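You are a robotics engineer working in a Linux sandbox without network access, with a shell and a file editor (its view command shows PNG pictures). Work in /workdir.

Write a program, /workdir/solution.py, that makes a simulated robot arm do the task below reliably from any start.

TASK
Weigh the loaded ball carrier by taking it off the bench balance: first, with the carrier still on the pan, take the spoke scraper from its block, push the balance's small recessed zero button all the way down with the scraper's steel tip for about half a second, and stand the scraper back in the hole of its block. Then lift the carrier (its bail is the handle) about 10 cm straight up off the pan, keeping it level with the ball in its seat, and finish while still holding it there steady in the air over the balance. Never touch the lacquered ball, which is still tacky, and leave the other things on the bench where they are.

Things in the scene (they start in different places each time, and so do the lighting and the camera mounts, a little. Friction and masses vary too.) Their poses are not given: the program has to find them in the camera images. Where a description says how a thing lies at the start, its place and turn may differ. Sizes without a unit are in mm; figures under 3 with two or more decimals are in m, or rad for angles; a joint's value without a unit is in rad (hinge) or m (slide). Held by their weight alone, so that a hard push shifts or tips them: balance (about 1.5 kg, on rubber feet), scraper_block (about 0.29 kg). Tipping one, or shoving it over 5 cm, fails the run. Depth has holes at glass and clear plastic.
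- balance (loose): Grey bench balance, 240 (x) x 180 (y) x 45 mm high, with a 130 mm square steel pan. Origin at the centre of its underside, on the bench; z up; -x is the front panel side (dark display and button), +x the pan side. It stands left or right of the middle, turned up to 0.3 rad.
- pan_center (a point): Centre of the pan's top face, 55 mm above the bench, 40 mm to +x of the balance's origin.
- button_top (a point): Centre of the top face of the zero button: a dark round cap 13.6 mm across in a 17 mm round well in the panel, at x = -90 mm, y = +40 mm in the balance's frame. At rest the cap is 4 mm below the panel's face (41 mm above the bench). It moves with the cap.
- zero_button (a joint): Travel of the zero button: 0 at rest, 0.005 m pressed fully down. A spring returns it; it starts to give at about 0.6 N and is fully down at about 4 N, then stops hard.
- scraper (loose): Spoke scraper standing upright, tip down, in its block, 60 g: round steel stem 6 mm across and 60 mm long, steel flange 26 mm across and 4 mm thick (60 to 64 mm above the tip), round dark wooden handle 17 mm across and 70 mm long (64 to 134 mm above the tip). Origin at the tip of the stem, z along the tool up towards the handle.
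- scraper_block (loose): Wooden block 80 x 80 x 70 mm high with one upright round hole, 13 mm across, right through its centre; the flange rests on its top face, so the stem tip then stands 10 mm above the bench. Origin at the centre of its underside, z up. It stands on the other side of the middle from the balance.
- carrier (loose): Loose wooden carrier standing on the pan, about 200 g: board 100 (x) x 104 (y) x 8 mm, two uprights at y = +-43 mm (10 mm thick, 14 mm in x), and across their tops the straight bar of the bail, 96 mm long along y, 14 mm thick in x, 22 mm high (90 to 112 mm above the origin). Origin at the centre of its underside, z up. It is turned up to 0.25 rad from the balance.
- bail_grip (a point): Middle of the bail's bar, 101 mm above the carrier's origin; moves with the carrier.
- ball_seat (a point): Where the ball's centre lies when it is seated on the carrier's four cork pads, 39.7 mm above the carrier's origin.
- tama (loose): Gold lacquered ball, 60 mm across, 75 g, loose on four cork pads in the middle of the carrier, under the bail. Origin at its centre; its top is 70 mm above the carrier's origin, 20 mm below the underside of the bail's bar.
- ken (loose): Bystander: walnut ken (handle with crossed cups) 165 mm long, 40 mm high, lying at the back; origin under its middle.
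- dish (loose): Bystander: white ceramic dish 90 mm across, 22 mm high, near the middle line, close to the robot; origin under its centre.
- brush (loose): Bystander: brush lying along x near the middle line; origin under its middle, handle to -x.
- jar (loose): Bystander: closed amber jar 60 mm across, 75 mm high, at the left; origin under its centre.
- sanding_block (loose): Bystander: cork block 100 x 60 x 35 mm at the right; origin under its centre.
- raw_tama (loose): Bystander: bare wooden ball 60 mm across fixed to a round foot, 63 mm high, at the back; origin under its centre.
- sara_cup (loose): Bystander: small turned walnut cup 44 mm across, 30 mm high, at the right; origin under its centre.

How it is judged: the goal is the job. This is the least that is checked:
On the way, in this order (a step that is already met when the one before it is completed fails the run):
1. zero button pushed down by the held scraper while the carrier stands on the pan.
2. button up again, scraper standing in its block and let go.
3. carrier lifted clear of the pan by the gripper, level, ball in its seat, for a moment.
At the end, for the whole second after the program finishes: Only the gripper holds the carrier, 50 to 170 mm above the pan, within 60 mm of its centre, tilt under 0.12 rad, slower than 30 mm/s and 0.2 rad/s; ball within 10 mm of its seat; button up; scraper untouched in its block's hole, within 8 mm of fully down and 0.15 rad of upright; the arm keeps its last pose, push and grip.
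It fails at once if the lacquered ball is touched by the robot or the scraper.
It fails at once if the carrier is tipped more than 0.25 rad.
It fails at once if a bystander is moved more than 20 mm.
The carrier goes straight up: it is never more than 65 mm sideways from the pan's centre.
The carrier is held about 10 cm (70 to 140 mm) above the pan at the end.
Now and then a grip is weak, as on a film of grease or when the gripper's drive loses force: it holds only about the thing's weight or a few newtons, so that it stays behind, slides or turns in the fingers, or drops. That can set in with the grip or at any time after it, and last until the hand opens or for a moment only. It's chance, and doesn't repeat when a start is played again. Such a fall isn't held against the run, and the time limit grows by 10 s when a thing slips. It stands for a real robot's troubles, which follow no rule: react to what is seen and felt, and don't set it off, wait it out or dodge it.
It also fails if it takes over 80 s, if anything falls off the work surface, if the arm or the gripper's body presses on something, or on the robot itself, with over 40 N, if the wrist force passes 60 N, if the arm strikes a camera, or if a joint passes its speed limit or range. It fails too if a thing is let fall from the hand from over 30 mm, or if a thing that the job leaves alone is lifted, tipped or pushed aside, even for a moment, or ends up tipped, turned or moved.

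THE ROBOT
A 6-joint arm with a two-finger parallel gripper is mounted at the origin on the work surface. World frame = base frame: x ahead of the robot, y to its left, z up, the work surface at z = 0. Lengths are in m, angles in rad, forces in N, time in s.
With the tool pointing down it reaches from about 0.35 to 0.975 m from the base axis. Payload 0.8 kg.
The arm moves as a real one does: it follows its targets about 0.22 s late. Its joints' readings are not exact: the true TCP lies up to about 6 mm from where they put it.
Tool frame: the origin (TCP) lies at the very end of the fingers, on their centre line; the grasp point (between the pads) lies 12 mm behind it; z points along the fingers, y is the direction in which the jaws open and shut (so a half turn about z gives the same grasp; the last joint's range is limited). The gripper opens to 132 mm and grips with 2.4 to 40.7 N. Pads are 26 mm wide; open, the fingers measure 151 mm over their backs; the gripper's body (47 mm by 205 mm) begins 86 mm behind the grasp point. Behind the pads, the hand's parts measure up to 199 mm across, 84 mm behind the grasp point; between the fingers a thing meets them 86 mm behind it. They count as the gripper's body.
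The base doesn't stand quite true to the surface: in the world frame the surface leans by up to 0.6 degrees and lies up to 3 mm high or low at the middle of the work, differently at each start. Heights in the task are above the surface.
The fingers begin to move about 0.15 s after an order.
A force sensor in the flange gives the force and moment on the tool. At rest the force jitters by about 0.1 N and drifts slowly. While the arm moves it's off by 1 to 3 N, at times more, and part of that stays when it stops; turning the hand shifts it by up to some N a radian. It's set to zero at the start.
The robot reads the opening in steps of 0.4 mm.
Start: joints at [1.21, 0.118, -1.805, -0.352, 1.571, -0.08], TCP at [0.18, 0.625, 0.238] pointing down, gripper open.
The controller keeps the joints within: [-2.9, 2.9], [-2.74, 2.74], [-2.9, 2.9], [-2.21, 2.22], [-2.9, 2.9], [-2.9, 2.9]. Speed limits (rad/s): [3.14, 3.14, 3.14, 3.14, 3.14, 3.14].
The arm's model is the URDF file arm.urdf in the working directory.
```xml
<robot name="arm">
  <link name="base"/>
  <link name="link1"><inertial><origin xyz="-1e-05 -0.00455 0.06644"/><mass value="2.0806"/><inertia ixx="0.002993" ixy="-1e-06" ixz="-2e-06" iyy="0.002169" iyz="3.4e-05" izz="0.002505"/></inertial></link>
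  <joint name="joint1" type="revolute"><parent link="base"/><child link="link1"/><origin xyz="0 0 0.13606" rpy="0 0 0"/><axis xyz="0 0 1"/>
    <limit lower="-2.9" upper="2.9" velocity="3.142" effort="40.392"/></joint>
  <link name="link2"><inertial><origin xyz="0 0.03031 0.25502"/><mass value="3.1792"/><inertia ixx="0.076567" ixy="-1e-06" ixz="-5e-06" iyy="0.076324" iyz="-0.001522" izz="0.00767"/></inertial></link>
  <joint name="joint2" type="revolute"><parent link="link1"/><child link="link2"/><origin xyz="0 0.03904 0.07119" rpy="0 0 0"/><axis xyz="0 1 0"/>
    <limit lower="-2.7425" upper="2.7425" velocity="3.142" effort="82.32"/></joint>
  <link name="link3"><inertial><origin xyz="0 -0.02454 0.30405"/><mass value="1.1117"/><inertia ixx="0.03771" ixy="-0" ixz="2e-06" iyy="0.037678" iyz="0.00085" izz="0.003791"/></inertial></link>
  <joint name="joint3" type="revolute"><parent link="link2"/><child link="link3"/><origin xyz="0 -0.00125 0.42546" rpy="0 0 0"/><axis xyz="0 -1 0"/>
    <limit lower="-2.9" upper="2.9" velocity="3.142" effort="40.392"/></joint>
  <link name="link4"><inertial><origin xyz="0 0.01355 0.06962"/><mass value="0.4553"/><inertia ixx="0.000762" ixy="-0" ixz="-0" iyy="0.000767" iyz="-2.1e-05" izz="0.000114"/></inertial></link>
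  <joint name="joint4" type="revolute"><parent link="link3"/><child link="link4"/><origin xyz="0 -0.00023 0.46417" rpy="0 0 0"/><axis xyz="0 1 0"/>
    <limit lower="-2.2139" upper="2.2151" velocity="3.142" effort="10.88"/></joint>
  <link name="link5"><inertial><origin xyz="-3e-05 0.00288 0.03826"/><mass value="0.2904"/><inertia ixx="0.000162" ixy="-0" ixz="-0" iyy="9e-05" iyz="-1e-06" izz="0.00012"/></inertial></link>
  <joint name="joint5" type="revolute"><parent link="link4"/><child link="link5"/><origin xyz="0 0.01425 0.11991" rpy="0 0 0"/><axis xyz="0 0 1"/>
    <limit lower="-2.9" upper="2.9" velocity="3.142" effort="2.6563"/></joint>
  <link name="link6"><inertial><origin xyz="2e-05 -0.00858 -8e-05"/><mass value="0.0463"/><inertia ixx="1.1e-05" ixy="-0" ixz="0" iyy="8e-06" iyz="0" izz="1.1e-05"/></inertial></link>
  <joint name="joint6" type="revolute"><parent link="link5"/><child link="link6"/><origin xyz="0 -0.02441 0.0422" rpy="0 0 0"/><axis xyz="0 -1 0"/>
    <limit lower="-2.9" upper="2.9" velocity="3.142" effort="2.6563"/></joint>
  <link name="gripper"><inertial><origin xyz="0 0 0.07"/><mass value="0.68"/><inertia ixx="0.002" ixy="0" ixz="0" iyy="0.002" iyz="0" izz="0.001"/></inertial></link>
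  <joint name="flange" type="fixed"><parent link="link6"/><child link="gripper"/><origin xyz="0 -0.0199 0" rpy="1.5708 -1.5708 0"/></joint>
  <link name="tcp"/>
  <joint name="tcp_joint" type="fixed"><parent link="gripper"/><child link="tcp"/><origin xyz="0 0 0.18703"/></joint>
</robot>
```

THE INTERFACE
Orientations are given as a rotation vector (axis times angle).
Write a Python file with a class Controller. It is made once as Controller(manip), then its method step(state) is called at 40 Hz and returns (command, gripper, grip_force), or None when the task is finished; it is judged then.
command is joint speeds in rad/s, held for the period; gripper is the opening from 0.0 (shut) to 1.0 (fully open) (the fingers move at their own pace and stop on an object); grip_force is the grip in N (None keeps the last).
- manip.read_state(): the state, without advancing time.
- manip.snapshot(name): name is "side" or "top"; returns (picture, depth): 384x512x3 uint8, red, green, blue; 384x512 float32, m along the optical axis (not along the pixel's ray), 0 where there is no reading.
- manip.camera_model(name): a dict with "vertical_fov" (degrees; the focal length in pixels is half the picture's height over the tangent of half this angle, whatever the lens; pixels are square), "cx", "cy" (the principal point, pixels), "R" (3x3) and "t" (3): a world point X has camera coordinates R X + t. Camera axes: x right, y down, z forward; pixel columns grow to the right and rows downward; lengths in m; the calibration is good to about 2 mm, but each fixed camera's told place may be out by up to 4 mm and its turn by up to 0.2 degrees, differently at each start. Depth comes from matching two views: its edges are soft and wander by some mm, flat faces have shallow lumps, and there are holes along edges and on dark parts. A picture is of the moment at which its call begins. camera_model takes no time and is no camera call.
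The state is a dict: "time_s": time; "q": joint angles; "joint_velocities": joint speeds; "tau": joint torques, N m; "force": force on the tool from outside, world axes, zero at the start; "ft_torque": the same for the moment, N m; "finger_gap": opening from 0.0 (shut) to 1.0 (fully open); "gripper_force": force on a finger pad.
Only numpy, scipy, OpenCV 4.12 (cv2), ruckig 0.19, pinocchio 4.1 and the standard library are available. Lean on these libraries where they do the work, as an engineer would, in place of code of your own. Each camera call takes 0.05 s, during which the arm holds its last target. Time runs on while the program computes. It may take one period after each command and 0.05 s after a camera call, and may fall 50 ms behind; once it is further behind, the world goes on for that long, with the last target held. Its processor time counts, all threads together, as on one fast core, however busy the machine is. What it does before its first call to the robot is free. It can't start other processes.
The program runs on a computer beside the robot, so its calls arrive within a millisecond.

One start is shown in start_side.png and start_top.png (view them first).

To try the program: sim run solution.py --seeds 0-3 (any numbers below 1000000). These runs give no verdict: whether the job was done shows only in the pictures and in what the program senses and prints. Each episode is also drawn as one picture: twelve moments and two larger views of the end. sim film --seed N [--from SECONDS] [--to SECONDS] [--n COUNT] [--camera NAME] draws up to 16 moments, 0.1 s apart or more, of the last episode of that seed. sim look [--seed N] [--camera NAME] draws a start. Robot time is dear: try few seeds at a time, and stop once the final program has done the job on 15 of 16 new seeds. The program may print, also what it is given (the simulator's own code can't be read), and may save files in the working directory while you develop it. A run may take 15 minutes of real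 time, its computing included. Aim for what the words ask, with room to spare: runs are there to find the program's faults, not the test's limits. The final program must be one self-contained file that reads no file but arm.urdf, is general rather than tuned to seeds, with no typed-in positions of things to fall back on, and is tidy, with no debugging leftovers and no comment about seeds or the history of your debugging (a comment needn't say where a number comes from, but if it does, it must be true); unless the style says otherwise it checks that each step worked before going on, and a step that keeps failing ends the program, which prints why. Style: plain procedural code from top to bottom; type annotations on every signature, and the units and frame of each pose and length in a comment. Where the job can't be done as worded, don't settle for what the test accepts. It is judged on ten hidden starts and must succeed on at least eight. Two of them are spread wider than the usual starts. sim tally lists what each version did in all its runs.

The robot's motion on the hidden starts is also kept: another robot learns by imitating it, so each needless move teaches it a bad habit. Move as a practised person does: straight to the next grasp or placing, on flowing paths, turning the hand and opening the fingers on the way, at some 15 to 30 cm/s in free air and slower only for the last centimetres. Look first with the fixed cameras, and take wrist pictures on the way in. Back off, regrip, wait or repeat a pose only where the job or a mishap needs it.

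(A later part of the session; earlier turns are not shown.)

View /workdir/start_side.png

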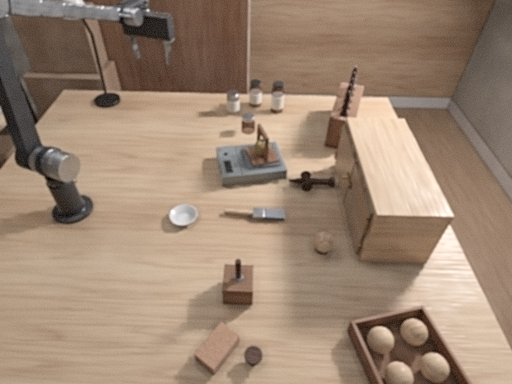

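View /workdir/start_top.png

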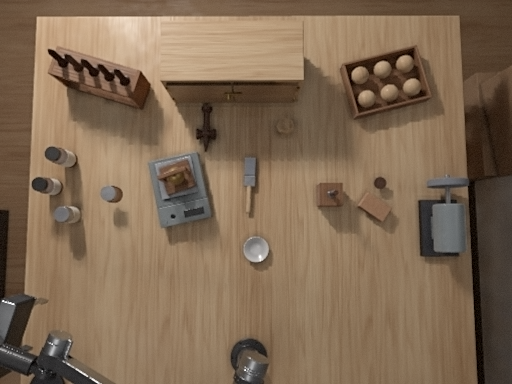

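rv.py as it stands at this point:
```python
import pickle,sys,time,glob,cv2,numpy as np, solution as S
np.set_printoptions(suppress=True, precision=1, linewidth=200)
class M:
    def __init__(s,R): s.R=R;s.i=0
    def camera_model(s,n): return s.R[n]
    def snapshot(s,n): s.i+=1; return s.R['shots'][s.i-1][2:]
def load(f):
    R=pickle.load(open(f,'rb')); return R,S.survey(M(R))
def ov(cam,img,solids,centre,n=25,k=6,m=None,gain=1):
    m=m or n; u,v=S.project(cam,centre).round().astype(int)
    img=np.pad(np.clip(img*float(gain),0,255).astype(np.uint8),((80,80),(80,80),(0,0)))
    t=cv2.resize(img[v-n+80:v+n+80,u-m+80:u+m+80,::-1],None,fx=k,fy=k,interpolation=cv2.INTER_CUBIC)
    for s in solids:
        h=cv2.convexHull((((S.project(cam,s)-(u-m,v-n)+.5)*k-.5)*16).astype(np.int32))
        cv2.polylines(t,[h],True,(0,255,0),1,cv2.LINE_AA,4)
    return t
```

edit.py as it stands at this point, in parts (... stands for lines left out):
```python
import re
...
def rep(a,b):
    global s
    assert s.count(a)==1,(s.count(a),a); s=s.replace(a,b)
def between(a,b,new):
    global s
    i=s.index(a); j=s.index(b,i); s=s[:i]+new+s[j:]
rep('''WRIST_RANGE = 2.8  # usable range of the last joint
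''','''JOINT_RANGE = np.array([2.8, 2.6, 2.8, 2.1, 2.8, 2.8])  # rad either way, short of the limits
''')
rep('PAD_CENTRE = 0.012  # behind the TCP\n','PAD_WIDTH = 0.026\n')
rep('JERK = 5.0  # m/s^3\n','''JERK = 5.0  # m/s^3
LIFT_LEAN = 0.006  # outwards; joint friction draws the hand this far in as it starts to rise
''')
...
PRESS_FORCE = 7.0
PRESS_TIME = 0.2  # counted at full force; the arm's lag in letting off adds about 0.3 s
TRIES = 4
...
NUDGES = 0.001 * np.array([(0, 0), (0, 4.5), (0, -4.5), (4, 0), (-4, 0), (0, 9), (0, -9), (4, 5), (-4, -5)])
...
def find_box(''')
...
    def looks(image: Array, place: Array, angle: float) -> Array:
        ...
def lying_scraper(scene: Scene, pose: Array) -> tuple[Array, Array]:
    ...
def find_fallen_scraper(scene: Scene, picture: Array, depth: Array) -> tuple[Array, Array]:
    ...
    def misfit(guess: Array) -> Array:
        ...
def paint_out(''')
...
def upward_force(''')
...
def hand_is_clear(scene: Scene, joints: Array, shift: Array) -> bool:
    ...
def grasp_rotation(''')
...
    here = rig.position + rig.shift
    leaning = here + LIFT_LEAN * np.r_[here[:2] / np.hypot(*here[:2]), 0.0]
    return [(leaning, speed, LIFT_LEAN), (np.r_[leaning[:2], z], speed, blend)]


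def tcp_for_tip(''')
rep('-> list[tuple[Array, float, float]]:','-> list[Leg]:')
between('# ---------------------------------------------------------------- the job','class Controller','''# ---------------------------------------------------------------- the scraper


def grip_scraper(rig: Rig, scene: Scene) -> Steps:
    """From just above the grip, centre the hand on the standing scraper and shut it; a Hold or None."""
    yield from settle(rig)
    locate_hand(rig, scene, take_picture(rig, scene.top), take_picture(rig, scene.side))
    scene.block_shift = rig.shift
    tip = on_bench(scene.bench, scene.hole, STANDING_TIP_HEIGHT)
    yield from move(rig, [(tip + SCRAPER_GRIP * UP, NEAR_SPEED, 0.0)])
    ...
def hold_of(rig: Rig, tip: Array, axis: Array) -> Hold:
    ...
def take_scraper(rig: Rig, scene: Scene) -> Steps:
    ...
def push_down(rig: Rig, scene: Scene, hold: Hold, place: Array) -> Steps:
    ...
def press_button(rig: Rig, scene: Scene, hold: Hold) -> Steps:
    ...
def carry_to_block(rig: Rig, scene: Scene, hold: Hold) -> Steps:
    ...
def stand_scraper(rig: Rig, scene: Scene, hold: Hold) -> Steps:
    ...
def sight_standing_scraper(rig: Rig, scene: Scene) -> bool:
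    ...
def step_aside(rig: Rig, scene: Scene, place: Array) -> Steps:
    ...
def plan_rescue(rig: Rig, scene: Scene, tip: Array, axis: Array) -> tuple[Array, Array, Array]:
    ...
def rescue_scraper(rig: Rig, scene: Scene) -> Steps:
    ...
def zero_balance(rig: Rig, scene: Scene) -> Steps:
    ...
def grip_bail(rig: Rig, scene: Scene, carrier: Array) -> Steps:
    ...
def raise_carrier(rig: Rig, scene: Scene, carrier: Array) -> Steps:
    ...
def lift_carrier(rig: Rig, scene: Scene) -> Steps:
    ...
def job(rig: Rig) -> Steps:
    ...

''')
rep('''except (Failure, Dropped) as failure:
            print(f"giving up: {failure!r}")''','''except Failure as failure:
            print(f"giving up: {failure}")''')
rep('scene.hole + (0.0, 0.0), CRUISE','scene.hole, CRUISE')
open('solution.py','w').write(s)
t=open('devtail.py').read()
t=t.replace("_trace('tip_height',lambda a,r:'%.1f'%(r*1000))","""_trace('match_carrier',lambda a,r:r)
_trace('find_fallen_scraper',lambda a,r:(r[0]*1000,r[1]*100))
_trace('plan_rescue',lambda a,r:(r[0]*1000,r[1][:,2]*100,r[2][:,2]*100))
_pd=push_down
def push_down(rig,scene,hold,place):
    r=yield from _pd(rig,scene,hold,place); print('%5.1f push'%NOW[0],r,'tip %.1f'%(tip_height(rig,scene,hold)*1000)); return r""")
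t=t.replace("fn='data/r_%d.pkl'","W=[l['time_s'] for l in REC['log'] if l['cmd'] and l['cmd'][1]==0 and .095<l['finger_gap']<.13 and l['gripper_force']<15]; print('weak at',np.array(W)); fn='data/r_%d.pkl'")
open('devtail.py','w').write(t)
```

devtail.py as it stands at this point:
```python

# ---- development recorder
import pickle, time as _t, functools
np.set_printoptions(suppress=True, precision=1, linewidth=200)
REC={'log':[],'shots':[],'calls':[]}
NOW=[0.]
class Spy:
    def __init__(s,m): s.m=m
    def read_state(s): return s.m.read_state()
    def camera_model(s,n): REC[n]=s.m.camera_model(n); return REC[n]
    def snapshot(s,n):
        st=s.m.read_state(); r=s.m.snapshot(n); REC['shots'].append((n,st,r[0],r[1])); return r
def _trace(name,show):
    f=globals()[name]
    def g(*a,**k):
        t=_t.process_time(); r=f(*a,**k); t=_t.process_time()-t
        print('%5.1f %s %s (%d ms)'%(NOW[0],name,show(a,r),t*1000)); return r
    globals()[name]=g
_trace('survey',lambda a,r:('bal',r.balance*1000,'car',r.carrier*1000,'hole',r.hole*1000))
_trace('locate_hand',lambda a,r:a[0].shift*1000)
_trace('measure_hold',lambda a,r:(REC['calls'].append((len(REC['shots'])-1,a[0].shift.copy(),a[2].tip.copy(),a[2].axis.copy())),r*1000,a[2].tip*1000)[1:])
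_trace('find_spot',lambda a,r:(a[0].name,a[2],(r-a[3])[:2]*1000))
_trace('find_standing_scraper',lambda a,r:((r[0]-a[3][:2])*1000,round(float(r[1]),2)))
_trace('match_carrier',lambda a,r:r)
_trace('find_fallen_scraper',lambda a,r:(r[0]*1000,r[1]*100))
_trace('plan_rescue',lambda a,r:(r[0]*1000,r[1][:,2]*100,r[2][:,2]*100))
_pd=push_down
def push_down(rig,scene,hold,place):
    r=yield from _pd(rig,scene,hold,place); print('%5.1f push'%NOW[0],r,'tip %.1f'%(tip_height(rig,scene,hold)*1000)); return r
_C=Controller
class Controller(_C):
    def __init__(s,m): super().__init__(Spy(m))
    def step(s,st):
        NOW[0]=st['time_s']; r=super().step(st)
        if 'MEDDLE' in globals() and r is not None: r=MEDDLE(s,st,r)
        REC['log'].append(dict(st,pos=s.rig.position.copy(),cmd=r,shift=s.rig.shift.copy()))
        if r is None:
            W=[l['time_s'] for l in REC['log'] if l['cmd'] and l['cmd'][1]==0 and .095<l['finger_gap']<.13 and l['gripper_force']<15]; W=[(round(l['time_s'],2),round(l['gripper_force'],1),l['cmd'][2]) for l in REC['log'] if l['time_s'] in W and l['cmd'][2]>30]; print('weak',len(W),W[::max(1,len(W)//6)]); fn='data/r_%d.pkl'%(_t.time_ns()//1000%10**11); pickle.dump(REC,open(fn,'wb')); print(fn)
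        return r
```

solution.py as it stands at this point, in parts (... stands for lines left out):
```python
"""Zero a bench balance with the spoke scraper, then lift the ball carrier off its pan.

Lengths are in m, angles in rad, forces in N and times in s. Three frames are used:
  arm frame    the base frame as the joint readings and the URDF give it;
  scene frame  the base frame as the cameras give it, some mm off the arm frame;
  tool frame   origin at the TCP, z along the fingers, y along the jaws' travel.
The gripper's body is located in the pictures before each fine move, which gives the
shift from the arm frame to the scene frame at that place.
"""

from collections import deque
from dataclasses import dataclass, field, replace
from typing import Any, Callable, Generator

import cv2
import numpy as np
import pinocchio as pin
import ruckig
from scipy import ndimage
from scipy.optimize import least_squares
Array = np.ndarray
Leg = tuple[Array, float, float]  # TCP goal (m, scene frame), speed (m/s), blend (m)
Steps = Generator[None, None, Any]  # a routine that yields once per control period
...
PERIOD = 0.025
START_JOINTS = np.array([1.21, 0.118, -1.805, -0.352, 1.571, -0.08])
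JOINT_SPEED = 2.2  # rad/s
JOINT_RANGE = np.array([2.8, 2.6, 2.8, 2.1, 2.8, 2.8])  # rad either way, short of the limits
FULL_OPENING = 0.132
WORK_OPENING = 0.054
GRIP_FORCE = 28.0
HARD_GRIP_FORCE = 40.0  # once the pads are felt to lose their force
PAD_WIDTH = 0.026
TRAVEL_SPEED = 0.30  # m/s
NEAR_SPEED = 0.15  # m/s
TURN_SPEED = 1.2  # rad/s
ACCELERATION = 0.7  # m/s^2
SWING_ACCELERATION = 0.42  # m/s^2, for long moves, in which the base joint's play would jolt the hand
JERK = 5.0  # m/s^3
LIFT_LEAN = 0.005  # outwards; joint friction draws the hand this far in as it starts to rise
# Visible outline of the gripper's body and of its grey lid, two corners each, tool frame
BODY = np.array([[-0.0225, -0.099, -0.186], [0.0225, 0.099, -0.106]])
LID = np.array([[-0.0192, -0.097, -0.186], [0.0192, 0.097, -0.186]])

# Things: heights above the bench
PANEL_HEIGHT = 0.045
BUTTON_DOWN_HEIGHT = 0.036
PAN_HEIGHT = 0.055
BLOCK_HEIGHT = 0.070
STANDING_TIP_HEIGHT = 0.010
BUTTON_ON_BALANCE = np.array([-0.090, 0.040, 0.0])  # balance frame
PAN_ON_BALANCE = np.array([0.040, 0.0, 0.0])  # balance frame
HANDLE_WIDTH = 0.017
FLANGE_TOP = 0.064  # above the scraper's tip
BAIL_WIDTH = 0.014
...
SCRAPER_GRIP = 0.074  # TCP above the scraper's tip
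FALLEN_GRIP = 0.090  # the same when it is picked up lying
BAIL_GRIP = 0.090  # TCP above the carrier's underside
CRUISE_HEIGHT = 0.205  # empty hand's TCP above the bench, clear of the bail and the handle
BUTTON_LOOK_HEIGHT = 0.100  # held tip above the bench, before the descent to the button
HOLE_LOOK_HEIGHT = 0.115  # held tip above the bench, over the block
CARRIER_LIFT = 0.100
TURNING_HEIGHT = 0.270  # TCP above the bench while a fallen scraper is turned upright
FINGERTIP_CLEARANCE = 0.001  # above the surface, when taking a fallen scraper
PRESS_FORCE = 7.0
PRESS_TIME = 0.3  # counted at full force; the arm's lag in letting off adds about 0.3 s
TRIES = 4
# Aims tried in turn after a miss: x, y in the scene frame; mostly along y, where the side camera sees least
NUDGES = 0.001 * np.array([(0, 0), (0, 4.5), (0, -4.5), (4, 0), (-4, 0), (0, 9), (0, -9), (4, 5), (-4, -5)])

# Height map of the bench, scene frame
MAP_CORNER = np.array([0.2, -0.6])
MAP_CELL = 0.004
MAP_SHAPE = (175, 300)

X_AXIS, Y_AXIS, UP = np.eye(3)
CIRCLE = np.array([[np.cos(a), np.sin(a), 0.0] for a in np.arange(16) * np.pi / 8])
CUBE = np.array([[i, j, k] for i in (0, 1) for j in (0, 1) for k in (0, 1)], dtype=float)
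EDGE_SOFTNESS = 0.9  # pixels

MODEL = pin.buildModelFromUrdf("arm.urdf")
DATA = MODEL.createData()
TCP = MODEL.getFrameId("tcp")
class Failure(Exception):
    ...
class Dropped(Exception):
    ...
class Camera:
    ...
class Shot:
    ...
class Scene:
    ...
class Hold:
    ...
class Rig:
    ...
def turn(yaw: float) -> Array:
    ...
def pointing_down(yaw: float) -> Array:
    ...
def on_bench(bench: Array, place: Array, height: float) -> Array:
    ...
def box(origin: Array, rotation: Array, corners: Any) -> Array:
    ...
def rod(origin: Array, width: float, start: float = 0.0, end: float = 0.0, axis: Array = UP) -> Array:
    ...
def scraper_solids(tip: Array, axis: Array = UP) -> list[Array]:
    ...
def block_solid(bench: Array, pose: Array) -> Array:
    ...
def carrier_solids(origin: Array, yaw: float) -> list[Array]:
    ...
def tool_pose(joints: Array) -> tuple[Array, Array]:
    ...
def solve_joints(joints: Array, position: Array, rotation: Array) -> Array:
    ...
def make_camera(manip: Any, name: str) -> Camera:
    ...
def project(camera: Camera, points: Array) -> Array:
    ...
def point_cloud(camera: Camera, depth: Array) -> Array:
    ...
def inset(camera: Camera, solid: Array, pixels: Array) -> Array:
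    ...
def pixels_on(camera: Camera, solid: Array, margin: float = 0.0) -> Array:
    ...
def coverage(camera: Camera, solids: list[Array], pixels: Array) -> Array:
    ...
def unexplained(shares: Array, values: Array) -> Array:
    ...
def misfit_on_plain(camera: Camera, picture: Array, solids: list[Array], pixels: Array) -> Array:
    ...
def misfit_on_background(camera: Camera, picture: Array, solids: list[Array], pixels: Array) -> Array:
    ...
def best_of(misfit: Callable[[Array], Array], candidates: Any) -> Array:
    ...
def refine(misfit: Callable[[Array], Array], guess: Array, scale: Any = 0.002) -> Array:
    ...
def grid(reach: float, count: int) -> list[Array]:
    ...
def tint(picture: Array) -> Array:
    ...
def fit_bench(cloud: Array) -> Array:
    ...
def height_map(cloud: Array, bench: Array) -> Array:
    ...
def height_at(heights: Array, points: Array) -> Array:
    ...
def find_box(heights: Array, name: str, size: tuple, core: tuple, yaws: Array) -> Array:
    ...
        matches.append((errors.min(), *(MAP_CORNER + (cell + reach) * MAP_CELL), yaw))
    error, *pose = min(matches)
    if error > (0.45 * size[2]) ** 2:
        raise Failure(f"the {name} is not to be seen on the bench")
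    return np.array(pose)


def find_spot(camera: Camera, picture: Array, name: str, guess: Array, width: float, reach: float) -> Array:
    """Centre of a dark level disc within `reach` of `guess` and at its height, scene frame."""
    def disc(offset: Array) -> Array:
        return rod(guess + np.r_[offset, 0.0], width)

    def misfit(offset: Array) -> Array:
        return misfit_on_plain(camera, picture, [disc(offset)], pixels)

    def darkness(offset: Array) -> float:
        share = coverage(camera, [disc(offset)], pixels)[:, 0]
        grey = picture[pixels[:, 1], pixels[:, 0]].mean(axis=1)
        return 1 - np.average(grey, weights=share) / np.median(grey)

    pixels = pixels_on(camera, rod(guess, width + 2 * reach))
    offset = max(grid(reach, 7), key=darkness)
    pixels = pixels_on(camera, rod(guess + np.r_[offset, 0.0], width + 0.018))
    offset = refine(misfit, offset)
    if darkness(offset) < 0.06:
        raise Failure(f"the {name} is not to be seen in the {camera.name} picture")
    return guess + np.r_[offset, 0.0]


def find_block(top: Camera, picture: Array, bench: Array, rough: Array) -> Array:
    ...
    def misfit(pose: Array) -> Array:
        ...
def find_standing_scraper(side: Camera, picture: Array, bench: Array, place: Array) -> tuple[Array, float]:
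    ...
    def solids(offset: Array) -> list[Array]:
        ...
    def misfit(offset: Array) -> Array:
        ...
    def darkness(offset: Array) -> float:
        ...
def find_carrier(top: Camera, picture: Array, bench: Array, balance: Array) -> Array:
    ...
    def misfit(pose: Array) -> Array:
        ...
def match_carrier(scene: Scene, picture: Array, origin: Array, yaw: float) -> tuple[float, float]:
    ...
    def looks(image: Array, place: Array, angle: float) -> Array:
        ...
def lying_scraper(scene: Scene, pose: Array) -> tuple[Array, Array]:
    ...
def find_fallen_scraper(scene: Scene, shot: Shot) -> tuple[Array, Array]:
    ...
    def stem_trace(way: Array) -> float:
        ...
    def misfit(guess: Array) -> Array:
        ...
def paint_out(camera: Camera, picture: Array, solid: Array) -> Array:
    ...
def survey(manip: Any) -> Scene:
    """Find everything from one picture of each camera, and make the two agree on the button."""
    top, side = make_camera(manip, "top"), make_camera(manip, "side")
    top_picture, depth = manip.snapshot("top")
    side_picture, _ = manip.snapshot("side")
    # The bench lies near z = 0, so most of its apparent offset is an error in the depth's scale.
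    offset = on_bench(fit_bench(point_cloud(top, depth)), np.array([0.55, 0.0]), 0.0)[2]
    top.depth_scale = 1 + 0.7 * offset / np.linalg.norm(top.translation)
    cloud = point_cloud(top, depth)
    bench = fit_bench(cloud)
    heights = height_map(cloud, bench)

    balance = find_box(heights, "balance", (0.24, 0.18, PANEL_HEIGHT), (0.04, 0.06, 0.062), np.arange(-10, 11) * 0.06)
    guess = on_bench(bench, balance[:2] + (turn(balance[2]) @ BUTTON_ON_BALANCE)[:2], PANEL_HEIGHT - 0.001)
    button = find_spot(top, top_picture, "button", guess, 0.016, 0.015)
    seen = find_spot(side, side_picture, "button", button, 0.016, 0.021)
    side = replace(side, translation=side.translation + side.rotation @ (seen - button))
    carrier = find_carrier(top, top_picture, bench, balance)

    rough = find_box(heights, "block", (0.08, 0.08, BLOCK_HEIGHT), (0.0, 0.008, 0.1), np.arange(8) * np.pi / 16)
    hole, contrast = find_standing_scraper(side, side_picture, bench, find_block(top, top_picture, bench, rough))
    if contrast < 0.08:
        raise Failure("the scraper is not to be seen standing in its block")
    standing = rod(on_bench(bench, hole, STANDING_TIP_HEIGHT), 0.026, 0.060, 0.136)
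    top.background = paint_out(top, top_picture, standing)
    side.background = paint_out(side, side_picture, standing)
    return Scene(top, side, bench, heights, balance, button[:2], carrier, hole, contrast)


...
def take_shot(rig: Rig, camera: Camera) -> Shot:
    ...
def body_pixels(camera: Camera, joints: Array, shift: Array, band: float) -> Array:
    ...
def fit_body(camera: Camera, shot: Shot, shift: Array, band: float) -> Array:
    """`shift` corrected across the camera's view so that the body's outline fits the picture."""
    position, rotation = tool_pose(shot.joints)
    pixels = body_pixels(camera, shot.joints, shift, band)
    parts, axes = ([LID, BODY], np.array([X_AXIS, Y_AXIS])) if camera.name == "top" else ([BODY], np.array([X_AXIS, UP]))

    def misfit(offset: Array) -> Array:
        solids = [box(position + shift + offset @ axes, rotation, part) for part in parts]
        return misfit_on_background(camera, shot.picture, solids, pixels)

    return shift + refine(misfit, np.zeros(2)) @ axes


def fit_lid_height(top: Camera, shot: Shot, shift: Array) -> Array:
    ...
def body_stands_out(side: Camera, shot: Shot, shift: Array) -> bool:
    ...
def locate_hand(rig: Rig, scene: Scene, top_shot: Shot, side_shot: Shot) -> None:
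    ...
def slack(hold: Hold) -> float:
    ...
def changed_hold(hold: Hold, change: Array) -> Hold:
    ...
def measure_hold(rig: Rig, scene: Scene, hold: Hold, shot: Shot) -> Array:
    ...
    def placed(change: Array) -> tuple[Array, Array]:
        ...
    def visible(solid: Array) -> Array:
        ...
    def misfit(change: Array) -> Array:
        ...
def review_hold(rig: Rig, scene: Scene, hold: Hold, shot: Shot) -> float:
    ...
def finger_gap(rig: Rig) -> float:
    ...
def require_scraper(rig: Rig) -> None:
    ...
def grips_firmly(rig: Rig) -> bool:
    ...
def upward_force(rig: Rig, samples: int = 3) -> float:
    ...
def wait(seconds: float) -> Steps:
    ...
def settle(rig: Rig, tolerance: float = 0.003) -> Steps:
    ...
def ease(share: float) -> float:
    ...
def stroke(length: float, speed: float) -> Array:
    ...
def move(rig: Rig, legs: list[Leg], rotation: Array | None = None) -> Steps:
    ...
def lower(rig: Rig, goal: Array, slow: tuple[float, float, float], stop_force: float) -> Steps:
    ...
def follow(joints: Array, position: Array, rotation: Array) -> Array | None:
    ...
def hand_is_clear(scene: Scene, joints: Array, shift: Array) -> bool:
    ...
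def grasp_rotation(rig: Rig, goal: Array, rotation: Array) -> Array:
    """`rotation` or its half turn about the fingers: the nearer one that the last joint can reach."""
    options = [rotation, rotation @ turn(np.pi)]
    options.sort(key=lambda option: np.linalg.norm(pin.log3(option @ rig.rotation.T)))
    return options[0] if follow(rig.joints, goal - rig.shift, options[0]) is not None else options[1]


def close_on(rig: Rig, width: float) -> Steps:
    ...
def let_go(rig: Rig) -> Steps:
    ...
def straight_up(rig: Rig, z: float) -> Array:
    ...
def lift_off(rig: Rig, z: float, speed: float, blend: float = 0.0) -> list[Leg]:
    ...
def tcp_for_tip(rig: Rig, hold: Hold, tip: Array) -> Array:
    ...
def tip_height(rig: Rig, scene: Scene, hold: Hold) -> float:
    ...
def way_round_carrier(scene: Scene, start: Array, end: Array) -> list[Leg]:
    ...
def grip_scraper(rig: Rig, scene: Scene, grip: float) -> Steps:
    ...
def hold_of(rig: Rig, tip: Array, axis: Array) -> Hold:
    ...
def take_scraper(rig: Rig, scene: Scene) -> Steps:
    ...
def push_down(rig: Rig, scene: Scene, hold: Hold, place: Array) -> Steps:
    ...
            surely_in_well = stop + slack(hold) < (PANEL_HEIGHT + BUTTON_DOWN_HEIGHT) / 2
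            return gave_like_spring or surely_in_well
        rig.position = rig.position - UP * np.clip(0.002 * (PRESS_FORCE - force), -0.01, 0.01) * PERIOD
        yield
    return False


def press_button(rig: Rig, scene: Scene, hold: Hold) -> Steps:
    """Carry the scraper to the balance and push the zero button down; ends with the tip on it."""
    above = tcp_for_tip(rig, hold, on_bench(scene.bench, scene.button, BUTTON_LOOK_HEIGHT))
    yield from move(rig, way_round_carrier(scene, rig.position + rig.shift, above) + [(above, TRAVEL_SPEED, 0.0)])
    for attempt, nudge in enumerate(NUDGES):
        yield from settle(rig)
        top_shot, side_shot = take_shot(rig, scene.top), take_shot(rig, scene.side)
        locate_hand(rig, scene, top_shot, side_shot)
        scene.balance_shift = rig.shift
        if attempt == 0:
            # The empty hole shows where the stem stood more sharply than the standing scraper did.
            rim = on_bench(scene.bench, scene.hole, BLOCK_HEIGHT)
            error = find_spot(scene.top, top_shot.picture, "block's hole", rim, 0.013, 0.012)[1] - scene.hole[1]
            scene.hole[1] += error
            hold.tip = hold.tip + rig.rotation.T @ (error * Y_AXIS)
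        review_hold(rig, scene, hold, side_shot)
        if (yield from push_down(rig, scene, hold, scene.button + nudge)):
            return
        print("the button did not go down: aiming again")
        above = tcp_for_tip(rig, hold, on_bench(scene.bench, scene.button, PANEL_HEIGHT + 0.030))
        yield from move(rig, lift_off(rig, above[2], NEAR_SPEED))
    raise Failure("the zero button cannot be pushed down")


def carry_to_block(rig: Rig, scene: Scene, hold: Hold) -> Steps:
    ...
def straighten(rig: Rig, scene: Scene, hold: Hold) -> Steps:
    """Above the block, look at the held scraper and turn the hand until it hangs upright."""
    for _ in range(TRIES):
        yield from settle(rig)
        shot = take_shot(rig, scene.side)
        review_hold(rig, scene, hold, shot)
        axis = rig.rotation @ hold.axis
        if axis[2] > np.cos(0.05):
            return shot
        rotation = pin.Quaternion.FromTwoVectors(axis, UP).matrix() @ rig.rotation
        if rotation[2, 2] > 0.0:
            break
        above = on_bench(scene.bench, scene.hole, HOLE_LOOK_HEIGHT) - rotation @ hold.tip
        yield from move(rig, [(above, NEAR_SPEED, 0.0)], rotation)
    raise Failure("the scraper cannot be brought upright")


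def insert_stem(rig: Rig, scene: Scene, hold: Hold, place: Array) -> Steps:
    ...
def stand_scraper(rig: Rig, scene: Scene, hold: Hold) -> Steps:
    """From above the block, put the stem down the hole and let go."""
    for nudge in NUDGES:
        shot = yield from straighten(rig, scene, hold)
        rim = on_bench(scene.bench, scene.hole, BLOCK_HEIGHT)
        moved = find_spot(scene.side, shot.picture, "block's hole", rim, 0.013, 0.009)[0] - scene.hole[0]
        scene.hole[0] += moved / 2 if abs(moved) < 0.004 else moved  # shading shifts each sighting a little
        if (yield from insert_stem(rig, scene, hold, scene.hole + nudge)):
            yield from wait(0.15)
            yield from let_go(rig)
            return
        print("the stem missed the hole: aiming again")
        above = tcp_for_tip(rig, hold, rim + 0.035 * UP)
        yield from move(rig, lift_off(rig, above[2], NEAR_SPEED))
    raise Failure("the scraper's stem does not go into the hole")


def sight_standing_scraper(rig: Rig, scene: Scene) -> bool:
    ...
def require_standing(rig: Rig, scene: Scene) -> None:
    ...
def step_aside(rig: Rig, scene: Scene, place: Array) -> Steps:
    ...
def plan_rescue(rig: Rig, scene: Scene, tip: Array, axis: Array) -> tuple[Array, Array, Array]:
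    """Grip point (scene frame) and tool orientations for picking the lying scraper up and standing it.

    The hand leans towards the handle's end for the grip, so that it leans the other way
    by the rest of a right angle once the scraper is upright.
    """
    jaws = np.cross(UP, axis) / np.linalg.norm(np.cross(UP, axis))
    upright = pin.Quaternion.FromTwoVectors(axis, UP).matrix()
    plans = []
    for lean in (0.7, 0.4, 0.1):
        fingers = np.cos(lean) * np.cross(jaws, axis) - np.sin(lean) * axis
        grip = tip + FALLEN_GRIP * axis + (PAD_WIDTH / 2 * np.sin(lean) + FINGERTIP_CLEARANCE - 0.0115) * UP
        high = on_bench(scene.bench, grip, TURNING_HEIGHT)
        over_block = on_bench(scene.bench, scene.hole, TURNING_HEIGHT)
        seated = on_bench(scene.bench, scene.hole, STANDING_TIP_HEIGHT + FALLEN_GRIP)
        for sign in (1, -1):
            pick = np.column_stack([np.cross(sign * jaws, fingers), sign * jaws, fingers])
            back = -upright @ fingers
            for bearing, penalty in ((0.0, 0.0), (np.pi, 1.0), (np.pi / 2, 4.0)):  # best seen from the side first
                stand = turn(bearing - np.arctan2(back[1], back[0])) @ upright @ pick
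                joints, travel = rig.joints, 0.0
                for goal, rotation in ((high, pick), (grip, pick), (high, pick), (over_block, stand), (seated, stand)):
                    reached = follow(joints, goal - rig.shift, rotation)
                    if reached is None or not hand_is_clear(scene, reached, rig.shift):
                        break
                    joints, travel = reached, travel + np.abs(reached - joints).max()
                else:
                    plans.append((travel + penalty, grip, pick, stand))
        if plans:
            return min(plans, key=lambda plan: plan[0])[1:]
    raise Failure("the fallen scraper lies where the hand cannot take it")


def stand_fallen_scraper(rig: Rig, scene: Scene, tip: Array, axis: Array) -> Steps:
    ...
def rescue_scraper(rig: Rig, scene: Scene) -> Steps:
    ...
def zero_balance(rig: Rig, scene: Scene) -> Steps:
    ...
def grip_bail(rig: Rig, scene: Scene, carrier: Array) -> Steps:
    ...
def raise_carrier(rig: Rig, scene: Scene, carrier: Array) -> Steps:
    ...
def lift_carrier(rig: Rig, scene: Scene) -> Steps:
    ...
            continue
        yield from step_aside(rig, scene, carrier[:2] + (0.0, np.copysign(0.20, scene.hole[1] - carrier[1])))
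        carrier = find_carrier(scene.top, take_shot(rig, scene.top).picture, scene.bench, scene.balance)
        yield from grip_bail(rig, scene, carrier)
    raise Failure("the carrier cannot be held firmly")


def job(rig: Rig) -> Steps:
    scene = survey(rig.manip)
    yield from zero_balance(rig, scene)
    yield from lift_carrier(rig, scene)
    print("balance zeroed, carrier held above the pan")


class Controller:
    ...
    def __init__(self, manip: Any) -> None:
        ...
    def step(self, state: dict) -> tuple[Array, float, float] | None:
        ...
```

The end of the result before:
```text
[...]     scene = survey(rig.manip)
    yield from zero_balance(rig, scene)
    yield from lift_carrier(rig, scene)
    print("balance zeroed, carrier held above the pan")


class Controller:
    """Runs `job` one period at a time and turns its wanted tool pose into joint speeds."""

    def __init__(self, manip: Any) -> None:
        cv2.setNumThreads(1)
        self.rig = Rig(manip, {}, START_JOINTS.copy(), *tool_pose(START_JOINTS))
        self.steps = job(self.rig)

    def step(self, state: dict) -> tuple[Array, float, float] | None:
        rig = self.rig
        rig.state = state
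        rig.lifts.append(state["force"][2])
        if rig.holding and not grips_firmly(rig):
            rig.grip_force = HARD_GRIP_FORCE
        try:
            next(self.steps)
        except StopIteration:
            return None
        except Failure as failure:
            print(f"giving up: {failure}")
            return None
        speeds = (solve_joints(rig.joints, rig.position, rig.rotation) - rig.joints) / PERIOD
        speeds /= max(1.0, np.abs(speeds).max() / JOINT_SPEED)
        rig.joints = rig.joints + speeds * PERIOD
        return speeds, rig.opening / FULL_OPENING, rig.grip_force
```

```bash
cd /workdir; cat > edit9.py <<'E'
exec(open('edit.py').read().split("rep('''WRIST")[0])
rep('picture: Array, name: str, guess: Array, width: float, reach: float) -> Array:','picture: Array, guess: Array, width: float, reach: float) -> Array | None:')
rep('at its height, scene frame."""','at its height (scene frame), if one shows."""')
rep('''    if darkness(offset) < 0.06:
        raise Failure(f"the {name} is not to be seen in the {camera.name} picture")
    return guess + np.r_[offset, 0.0]''','''    return guess + np.r_[offset, 0.0] if darkness(offset) > 0.05 else None''')
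rep('''    button = find_spot(top, top_picture, "button", guess, 0.016, 0.015)
    seen = find_spot(side, side_picture, "button", button, 0.016, 0.021)
''','''    button = find_spot(top, top_picture, guess, 0.016, 0.015)
    seen = None if button is None else find_spot(side, side_picture, button, 0.016, 0.021)
    if seen is None:
        raise Failure("the zero button is not to be seen in both pictures")
''')
rep('''        scene.balance_shift = rig.shift
        if attempt == 0:
            # The empty hole shows where the stem stood more sharply than the standing scraper did.
            rim = on_bench(scene.bench, scene.hole, BLOCK_HEIGHT)
            error = find_spot(scene.top, top_shot.picture, "block's hole", rim, 0.013, 0.012)[1] - scene.hole[1]
            scene.hole[1] += error
            hold.tip = hold.tip + rig.rotation.T @ (error * Y_AXIS)
''','''        scene.balance_shift = rig.shift
        if attempt == 0:
            sight_empty_hole(rig, scene, hold, top_shot)
''')
rep('''def press_button(''','''def sight_empty_hole(rig: Rig, scene: Scene, hold: Hold, top_shot: Shot) -> None:
    """Correct the hole's y, and with it where the stem stood when it was gripped, by the empty hole."""
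    require_scraper(rig)
    hole = find_spot(scene.top, top_shot.picture, on_bench(scene.bench, scene.hole, BLOCK_HEIGHT), 0.013, 0.012)
    if hole is not None:
        hold.tip = hold.tip + rig.rotation.T @ Y_AXIS * (hole[1] - scene.hole[1])
        scene.hole[1] = hole[1]


def press_button(''')
rep('''        moved = find_spot(scene.side, shot.picture, "block's hole", rim, 0.013, 0.009)[0] - scene.hole[0]
''','''        hole = find_spot(scene.side, shot.picture, rim, 0.013, 0.009)
        moved = 0.0 if hole is None else hole[0] - scene.hole[0]
''')
rep('(0.7, 0.4, 0.1)','(0.7, 0.45, 0.25)')
rep('np.array([0.2, -0.6])','np.array([0.12, -0.64])'); rep('(175, 300)','(195, 320)')
rep('''    return options[0] if follow(rig.joints, goal - rig.shift, options[0]) is not None else options[1]
''','''    reachable = (option for option in options if follow(rig.joints, goal - rig.shift, option) is not None)
    return next(reachable, options[0])
''')
rep('''    parts, axes = ([LID, BODY], np.array([X_AXIS, Y_AXIS])) if camera.name == "top" else ([BODY], np.array([X_AXIS, UP]))
''','''    parts = [LID, BODY] if camera.name == "top" else [BODY]
    axes = np.array([X_AXIS, Y_AXIS if camera.name == "top" else UP])
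''')
rep('draws the hand this far in as','draws the hand in by about this as')
rep('turn the hand until it hangs upright."""','turn the hand until it is upright; the last Shot."""')
rep("The gripper's body is located in the pictures before each fine move, which gives the\nshift from the arm frame to the scene frame at that place.","The gripper's body is located in the pictures above the block and above the button, which\ngives the shift from the arm frame to the scene frame at each of the two places.")
rep("def job(rig: Rig) -> Steps:","# ---------------------------------------------------------------- the job\n\n\ndef job(rig: Rig) -> Steps:")
open('solution.py','w').write(s)
t=open('devtail.py').read()
t=t.replace("(a[0].name,a[2],(r-a[3])[:2]*1000)","(a[0].name,None if r is None else (r-a[2])[:2]*1000)")
open('devtail.py','w').write(t)
E
python3 edit9.py; grep -E '^(def|class) ' solution.py | awk '{print $2}' | cut -d'(' -f1 | sort | uniq -d; awk 'length>120' solution.py; sed -n '150,175p;/^def fit_bench/,/^def take_shot/p' solution.py | head -150
cat > t18.py <<'E'
from rv import *
from solution import *
class M2:
    def __init__(s,d): s.d=d
    def camera_model(s,n): return s.d[n+'_m']
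    def snapshot(s,n): return s.d[n][0]
res=[]
for f in sorted(glob.glob('starts/s*')):
    sc=survey(M2(pickle.load(open(f,'rb'))))
    H=sc.heights.copy(); c=((sc.hole-MAP_CORNER)/MAP_CELL).astype(int); H[c[0]-16:c[0]+17,c[1]-16:c[1]+17]=0
    try: p=find_box(H,"block",(0.08,0.08,BLOCK_HEIGHT),(0.0,0.008,0.1),np.arange(8)*np.pi/16)
    except Failure: p=None
    res.append((f[8:-4],(sc.hole*1000).round().tolist(),None if p is None else (p[:2]*1000).round().tolist()))
print(res)
# clearance of the carried tip from the carrier, over a wide range of layouts
rng=np.random.default_rng(0); worst=[]
for _ in range(600):
    s=rng.choice([-1,1]); bal=np.array([rng.uniform(.38,.68),s*rng.uniform(.1,.4),rng.uniform(-.45,.45)]); R2=turn(bal[2])[:2,:2]
    sc.bench=np.zeros(3); sc.balance=bal; sc.button=bal[:2]+R2@(-.09,.04); sc.carrier=np.r_[bal[:2]+R2@(.04,0)+rng.uniform(-.012,.012,2),bal[2]+rng.uniform(-.3,.3)]
    sc.hole=np.array([rng.uniform(.38,.72),-s*rng.uniform(.08,.4)]); Q=pointing_down(0); hold=Hold(np.array([0,0,.074]),-UP)
    rig=Rig(None,{},None,on_bench(sc.bench,sc.hole,.189),Q); above=on_bench(sc.bench,sc.button,.174); legs=way_round_carrier(sc,rig.position,above)
    P=[rig.position.copy() for _ in move(rig,legs+[(above,.3,0)])]
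    rig.position=on_bench(sc.bench,sc.button,.106); P+=[rig.position.copy() for _ in carry_to_block(rig,sc,hold)]
    l=(np.array(P)[:,:2]-sc.carrier[:2])@turn(sc.carrier[2])[:2,:2]
    worst.append((np.hypot(l[:,0],np.maximum(abs(l[:,1])-.048,0)).min(),np.hypot(*l.T).min(),len(legs)))
w=np.array(worst); print('bar',np.sort(w[:,0])[:6]*1e3,'ball',w[:,1].min(),'detours',w[:,2].mean())
E
OMP_NUM_THREADS=1 python3 t18.py
```

```text
    opening: float = FULL_OPENING  # m
    grip_force: float = GRIP_FORCE  # N
    holding: bool = False
    shift: Array = field(default_factory=lambda: np.zeros(3))  # m, scene frame minus arm frame
    lifts: deque = field(default_factory=lambda: deque(maxlen=8))  # N, latest upward forces


# ---------------------------------------------------------------- geometry


def turn(yaw: float) -> Array:
    return pin.exp3(UP * yaw)


def pointing_down(yaw: float) -> Array:
    """Tool orientation with the fingers down and the jaws travelling at `yaw` from x."""
    return turn(yaw) @ np.column_stack([Y_AXIS, X_AXIS, -UP])


def on_bench(bench: Array, place: Array, height: float) -> Array:
    """The point `height` above the bench at `place` (x, y, ...), scene frame."""
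    return np.array([place[0], place[1], bench[:2] @ place[:2] + bench[2] + height])


def box(origin: Array, rotation: Array, corners: Any) -> Array:
    """Vertices of a box given by two opposite corners in the frame (origin, rotation)."""
def fit_bench(cloud: Array) -> Array:
    points = cloud[::7]
    points = points[(np.abs(points - (0.525, 0.0, 0.0)) < (0.275, 0.45, 0.03)).all(axis=1)]
    design = np.c_[points[:, :2], np.ones(len(points))]
    flat = np.ones(len(points), dtype=bool)
    for _ in range(4):
        bench = np.linalg.lstsq(design[flat], points[flat, 2], rcond=None)[0]
        flat = np.abs(design @ bench - points[:, 2]) < 0.008
    return bench


def height_map(cloud: Array, bench: Array) -> Array:
    """Height above the bench of each map cell; holes take their nearest neighbour's."""
    cells = np.round((cloud[:, :2] - MAP_CORNER) / MAP_CELL).astype(int)
    inside = ((cells >= 0) & (cells < MAP_SHAPE)).all(axis=1)
    above = cloud[inside, 2] - cloud[inside, :2] @ bench[:2] - bench[2]
    heights = np.full(MAP_SHAPE, -1.0, dtype=np.float32)
    np.maximum.at(heights, tuple(cells[inside].T), above.astype(np.float32))
    nearest = ndimage.distance_transform_edt(heights < -0.5, return_distances=False, return_indices=True)
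    return heights[tuple(nearest)]


def height_at(heights: Array, points: Array) -> Array:
    """The height map's value under points of the scene frame."""
    cells = np.round((points[..., :2] - MAP_CORNER) / MAP_CELL).astype(int)
    cells = np.clip(cells, 0, np.array(MAP_SHAPE) - 1)
    return heights[cells[..., 0], cells[..., 1]]


def find_box(heights: Array, name: str, size: tuple, core: tuple, yaws: Array) -> Array:
    """Rough x, y, yaw of a box of `size` with a raised square `core` (x, half width, height)."""
    reach = int((np.hypot(*size[:2]) / 2 + 0.025) / MAP_CELL)
    x, y = np.mgrid[-reach:reach + 1, -reach:reach + 1] * MAP_CELL
    capped = np.minimum(heights, np.float32(core[2]))
    matches = []
    for yaw in yaws:
        along, across = x * np.cos(yaw) + y * np.sin(yaw), y * np.cos(yaw) - x * np.sin(yaw)
        outside = np.maximum(np.abs(along) - size[0] / 2, np.abs(across) - size[1] / 2)
        shape = size[2] * np.clip(0.5 - outside / 0.012, 0, 1)
        shape[np.maximum(np.abs(along - core[0]), np.abs(across)) < core[1]] = core[2]
        mask = (outside < 0.018).astype(np.float32)
        errors = cv2.matchTemplate(capped, shape.astype(np.float32), cv2.TM_SQDIFF, mask=mask) / mask.sum()
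        cell = np.array(np.unravel_index(errors.argmin(), errors.shape))
        matches.append((errors.min(), *(MAP_CORNER + (cell + reach) * MAP_CELL), yaw))
    error, *pose = min(matches)
    if error > (0.45 * size[2]) ** 2:
        raise Failure(f"the {name} is not to be seen on the bench")
    return np.array(pose)


def find_spot(camera: Camera, picture: Array, guess: Array, width: float, reach: float) -> Array | None:
    """Centre of a dark level disc within `reach` of `guess` and at its height (scene frame), if one shows."""
    def disc(offset: Array) -> Array:
        return rod(guess + np.r_[offset, 0.0], width)

    def misfit(offset: Array) -> Array:
        return misfit_on_plain(camera, picture, [disc(offset)], pixels)

    def darkness(offset: Array) -> float:
        share = coverage(camera, [disc(offset)], pixels)[:, 0]
        grey = picture[pixels[:, 1], pixels[:, 0]].mean(axis=1)
        return 1 - np.average(grey, weights=share) / np.median(grey)

    pixels = pixels_on(camera, rod(guess, width + 2 * reach))
    offset = max(grid(reach, 7), key=darkness)
    pixels = pixels_on(camera, rod(guess + np.r_[offset, 0.0], width + 0.018))
    offset = refine(misfit, offset)
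    return guess + np.r_[offset, 0.0] if darkness(offset) > 0.05 else None


def find_block(top: Camera, picture: Array, bench: Array, rough: Array) -> Array:
    """x, y, yaw of the block with the scraper standing in it, scene frame."""
    colours = tint(picture)
    pixels = pixels_on(top, block_solid(bench, rough), 5.0)

    def misfit(pose: Array) -> Array:
        scraper = scraper_solids(on_bench(bench, pose, STANDING_TIP_HEIGHT))[:2]
        return misfit_on_plain(top, colours, scraper + [block_solid(bench, pose)], pixels)

    return refine(misfit, rough, np.array([0.002, 0.002, 0.04]))


def find_standing_scraper(side: Camera, picture: Array, bench: Array, place: Array) -> tuple[Array, float]:
    """x, y (scene frame) of the scraper standing near `place`, and how clearly its dark handle shows."""
    tip = on_bench(bench, place, STANDING_TIP_HEIGHT)

    def solids(offset: Array) -> list[Array]:
        return scraper_solids(tip + (offset[0], 0.0, offset[1]))[:2]

    def misfit(offset: Array) -> Array:
        return misfit_on_plain(side, picture, solids(offset), pixels)

    def darkness(offset: Array) -> float:
        grey = picture[pixels[:, 1], pixels[:, 0]].mean(axis=1)
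        foot = tip + (offset[0], 0.0, offset[1])
        strips = [rod(foot + x * X_AXIS, 0.008, 0.082, 0.120) for x in (-0.013, 0.0, 0.013)]
        left, middle, right = (np.average(grey, weights=coverage(side, [strip], pixels)[:, 0]) for strip in strips)
        return 1 - 2 * middle / (left + right)

    pixels = pixels_on(side, rod(tip, 0.060, 0.062, 0.130))
    offset = max((np.array([x, 0.0]) for x in np.linspace(-0.014, 0.014, 11)), key=darkness)
    pixels = pixels_on(side, rod(tip + offset[0] * X_AXIS, 0.034, 0.062, 0.130))
    offset = refine(misfit, offset)
    return place[:2] + (offset[0], 0.0), darkness(offset)


def find_carrier(top: Camera, picture: Array, bench: Array, balance: Array) -> Array:
    """x, y, yaw (scene frame) of the carrier: warm wood on the grey pan."""
    pan = on_bench(bench, balance[:2] + (turn(balance[2]) @ PAN_ON_BALANCE)[:2], PAN_HEIGHT)
    pixels = pixels_on(top, box(pan, turn(balance[2]), [(-0.072, -0.082, -0.005), (0.072, 0.082, -0.005)]))
    colours = tint(picture)[pixels[:, 1], pixels[:, 0]]
    warmth = np.clip(colours[:, 0] - colours[:, 2], 0, 100)

    def misfit(pose: Array) -> Array:
        free = coverage(top, carrier_solids(on_bench(bench, pose, PAN_HEIGHT), pose[2]), pixels)[:, -1]
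        return unexplained(np.c_[free, 1 - free], warmth)

    pose = best_of(misfit, [(*pan[:2], balance[2] + yaw) for yaw in np.linspace(-0.4, 0.4, 7)])
    for _ in range(2):
        pose = refine(misfit, pose, np.array([0.002, 0.002, 0.04]))
    if misfit(pose).std() > 0.6 * warmth.std():
        raise Failure("the carrier is not to be seen standing on the pan")
    return pose

[('0', [574.0, -118.0], [356.0, 164.0]), ('1', [493.0, 154.0], [516.0, -220.0]), ('10', [613.0, -241.0], [432.0, 252.0]), ('100', [505.0, -163.0], [496.0, 200.0]), ('101', [468.0, 307.0], [624.0, 496.0]), ('102', [674.0, -155.0], [340.0, 284.0]), ('103', [458.0, 322.0], [428.0, -236.0]), ('104', [570.0, -302.0], [428.0, 264.0]), ('105', [602.0, -303.0], [508.0, 404.0]), ('106', [546.0, 196.0], [516.0, 492.0]), ('107', [549.0, -257.0], [468.0, 140.0]), ('108', [490.0, -358.0], [524.0, 308.0]), ('109', [618.0, 167.0], [488.0, -272.0]), ('110', [537.0, 278.0], [540.0, -128.0]), ('111', [487.0, -303.0], [420.0, 184.0]), ('112', [433.0, -163.0], [528.0, 456.0]), ('113', [534.0, -159.0], [524.0, -456.0]), ('114', [626.0, 103.0], [544.0, 428.0]), ('115', [611.0, 300.0], [584.0, 448.0]), ('116', [574.0, -275.0], [484.0, 120.0]), ('117', [469.0, -185.0], [496.0, 452.0]), ('118', [640.0, 182.0], [612.0, 452.0]), ('119', [649.0, -287.0], [472.0, 236.0]), ('120', [528.0, -260.0], [392.0, 208.0]), ('121', [550.0, -131.0], [468.0, -516.0]), ('122', [571.0, -254.0], [500.0, 176.0]), ('123', [592.0, 131.0], [588.0, 480.0]), ('124', [606.0, 268.0], [560.0, -260.0]), ('125', [627.0, -283.0], [508.0, 344.0]), ('126', [432.0, -249.0], [420.0, 216.0]), ('127', [500.0, -286.0], [528.0, 208.0]), ('128', [476.0, 304.0], [568.0, 512.0]), ('129', [466.0, 157.0], [404.0, -252.0]), ('130', [604.0, 278.0], [560.0, 500.0]), ('131', [455.0, -155.0], [484.0, 128.0]), ('2', [630.0, -229.0], [636.0, 480.0]), ('3', [452.0, 122.0], [492.0, -272.0]), ('4', [524.0, -124.0], [488.0, 308.0]), ('5', [504.0, 311.0], [472.0, -188.0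]), ('6', [587.0, -236.0], [488.0, 96.0]), ('7', [632.0, 229.0], [516.0, 512.0])]
bar [44.  44.7 50.3 66.6 67.5 74.4] ball 0.08948419707011943 detours 0.13666666666666666
```

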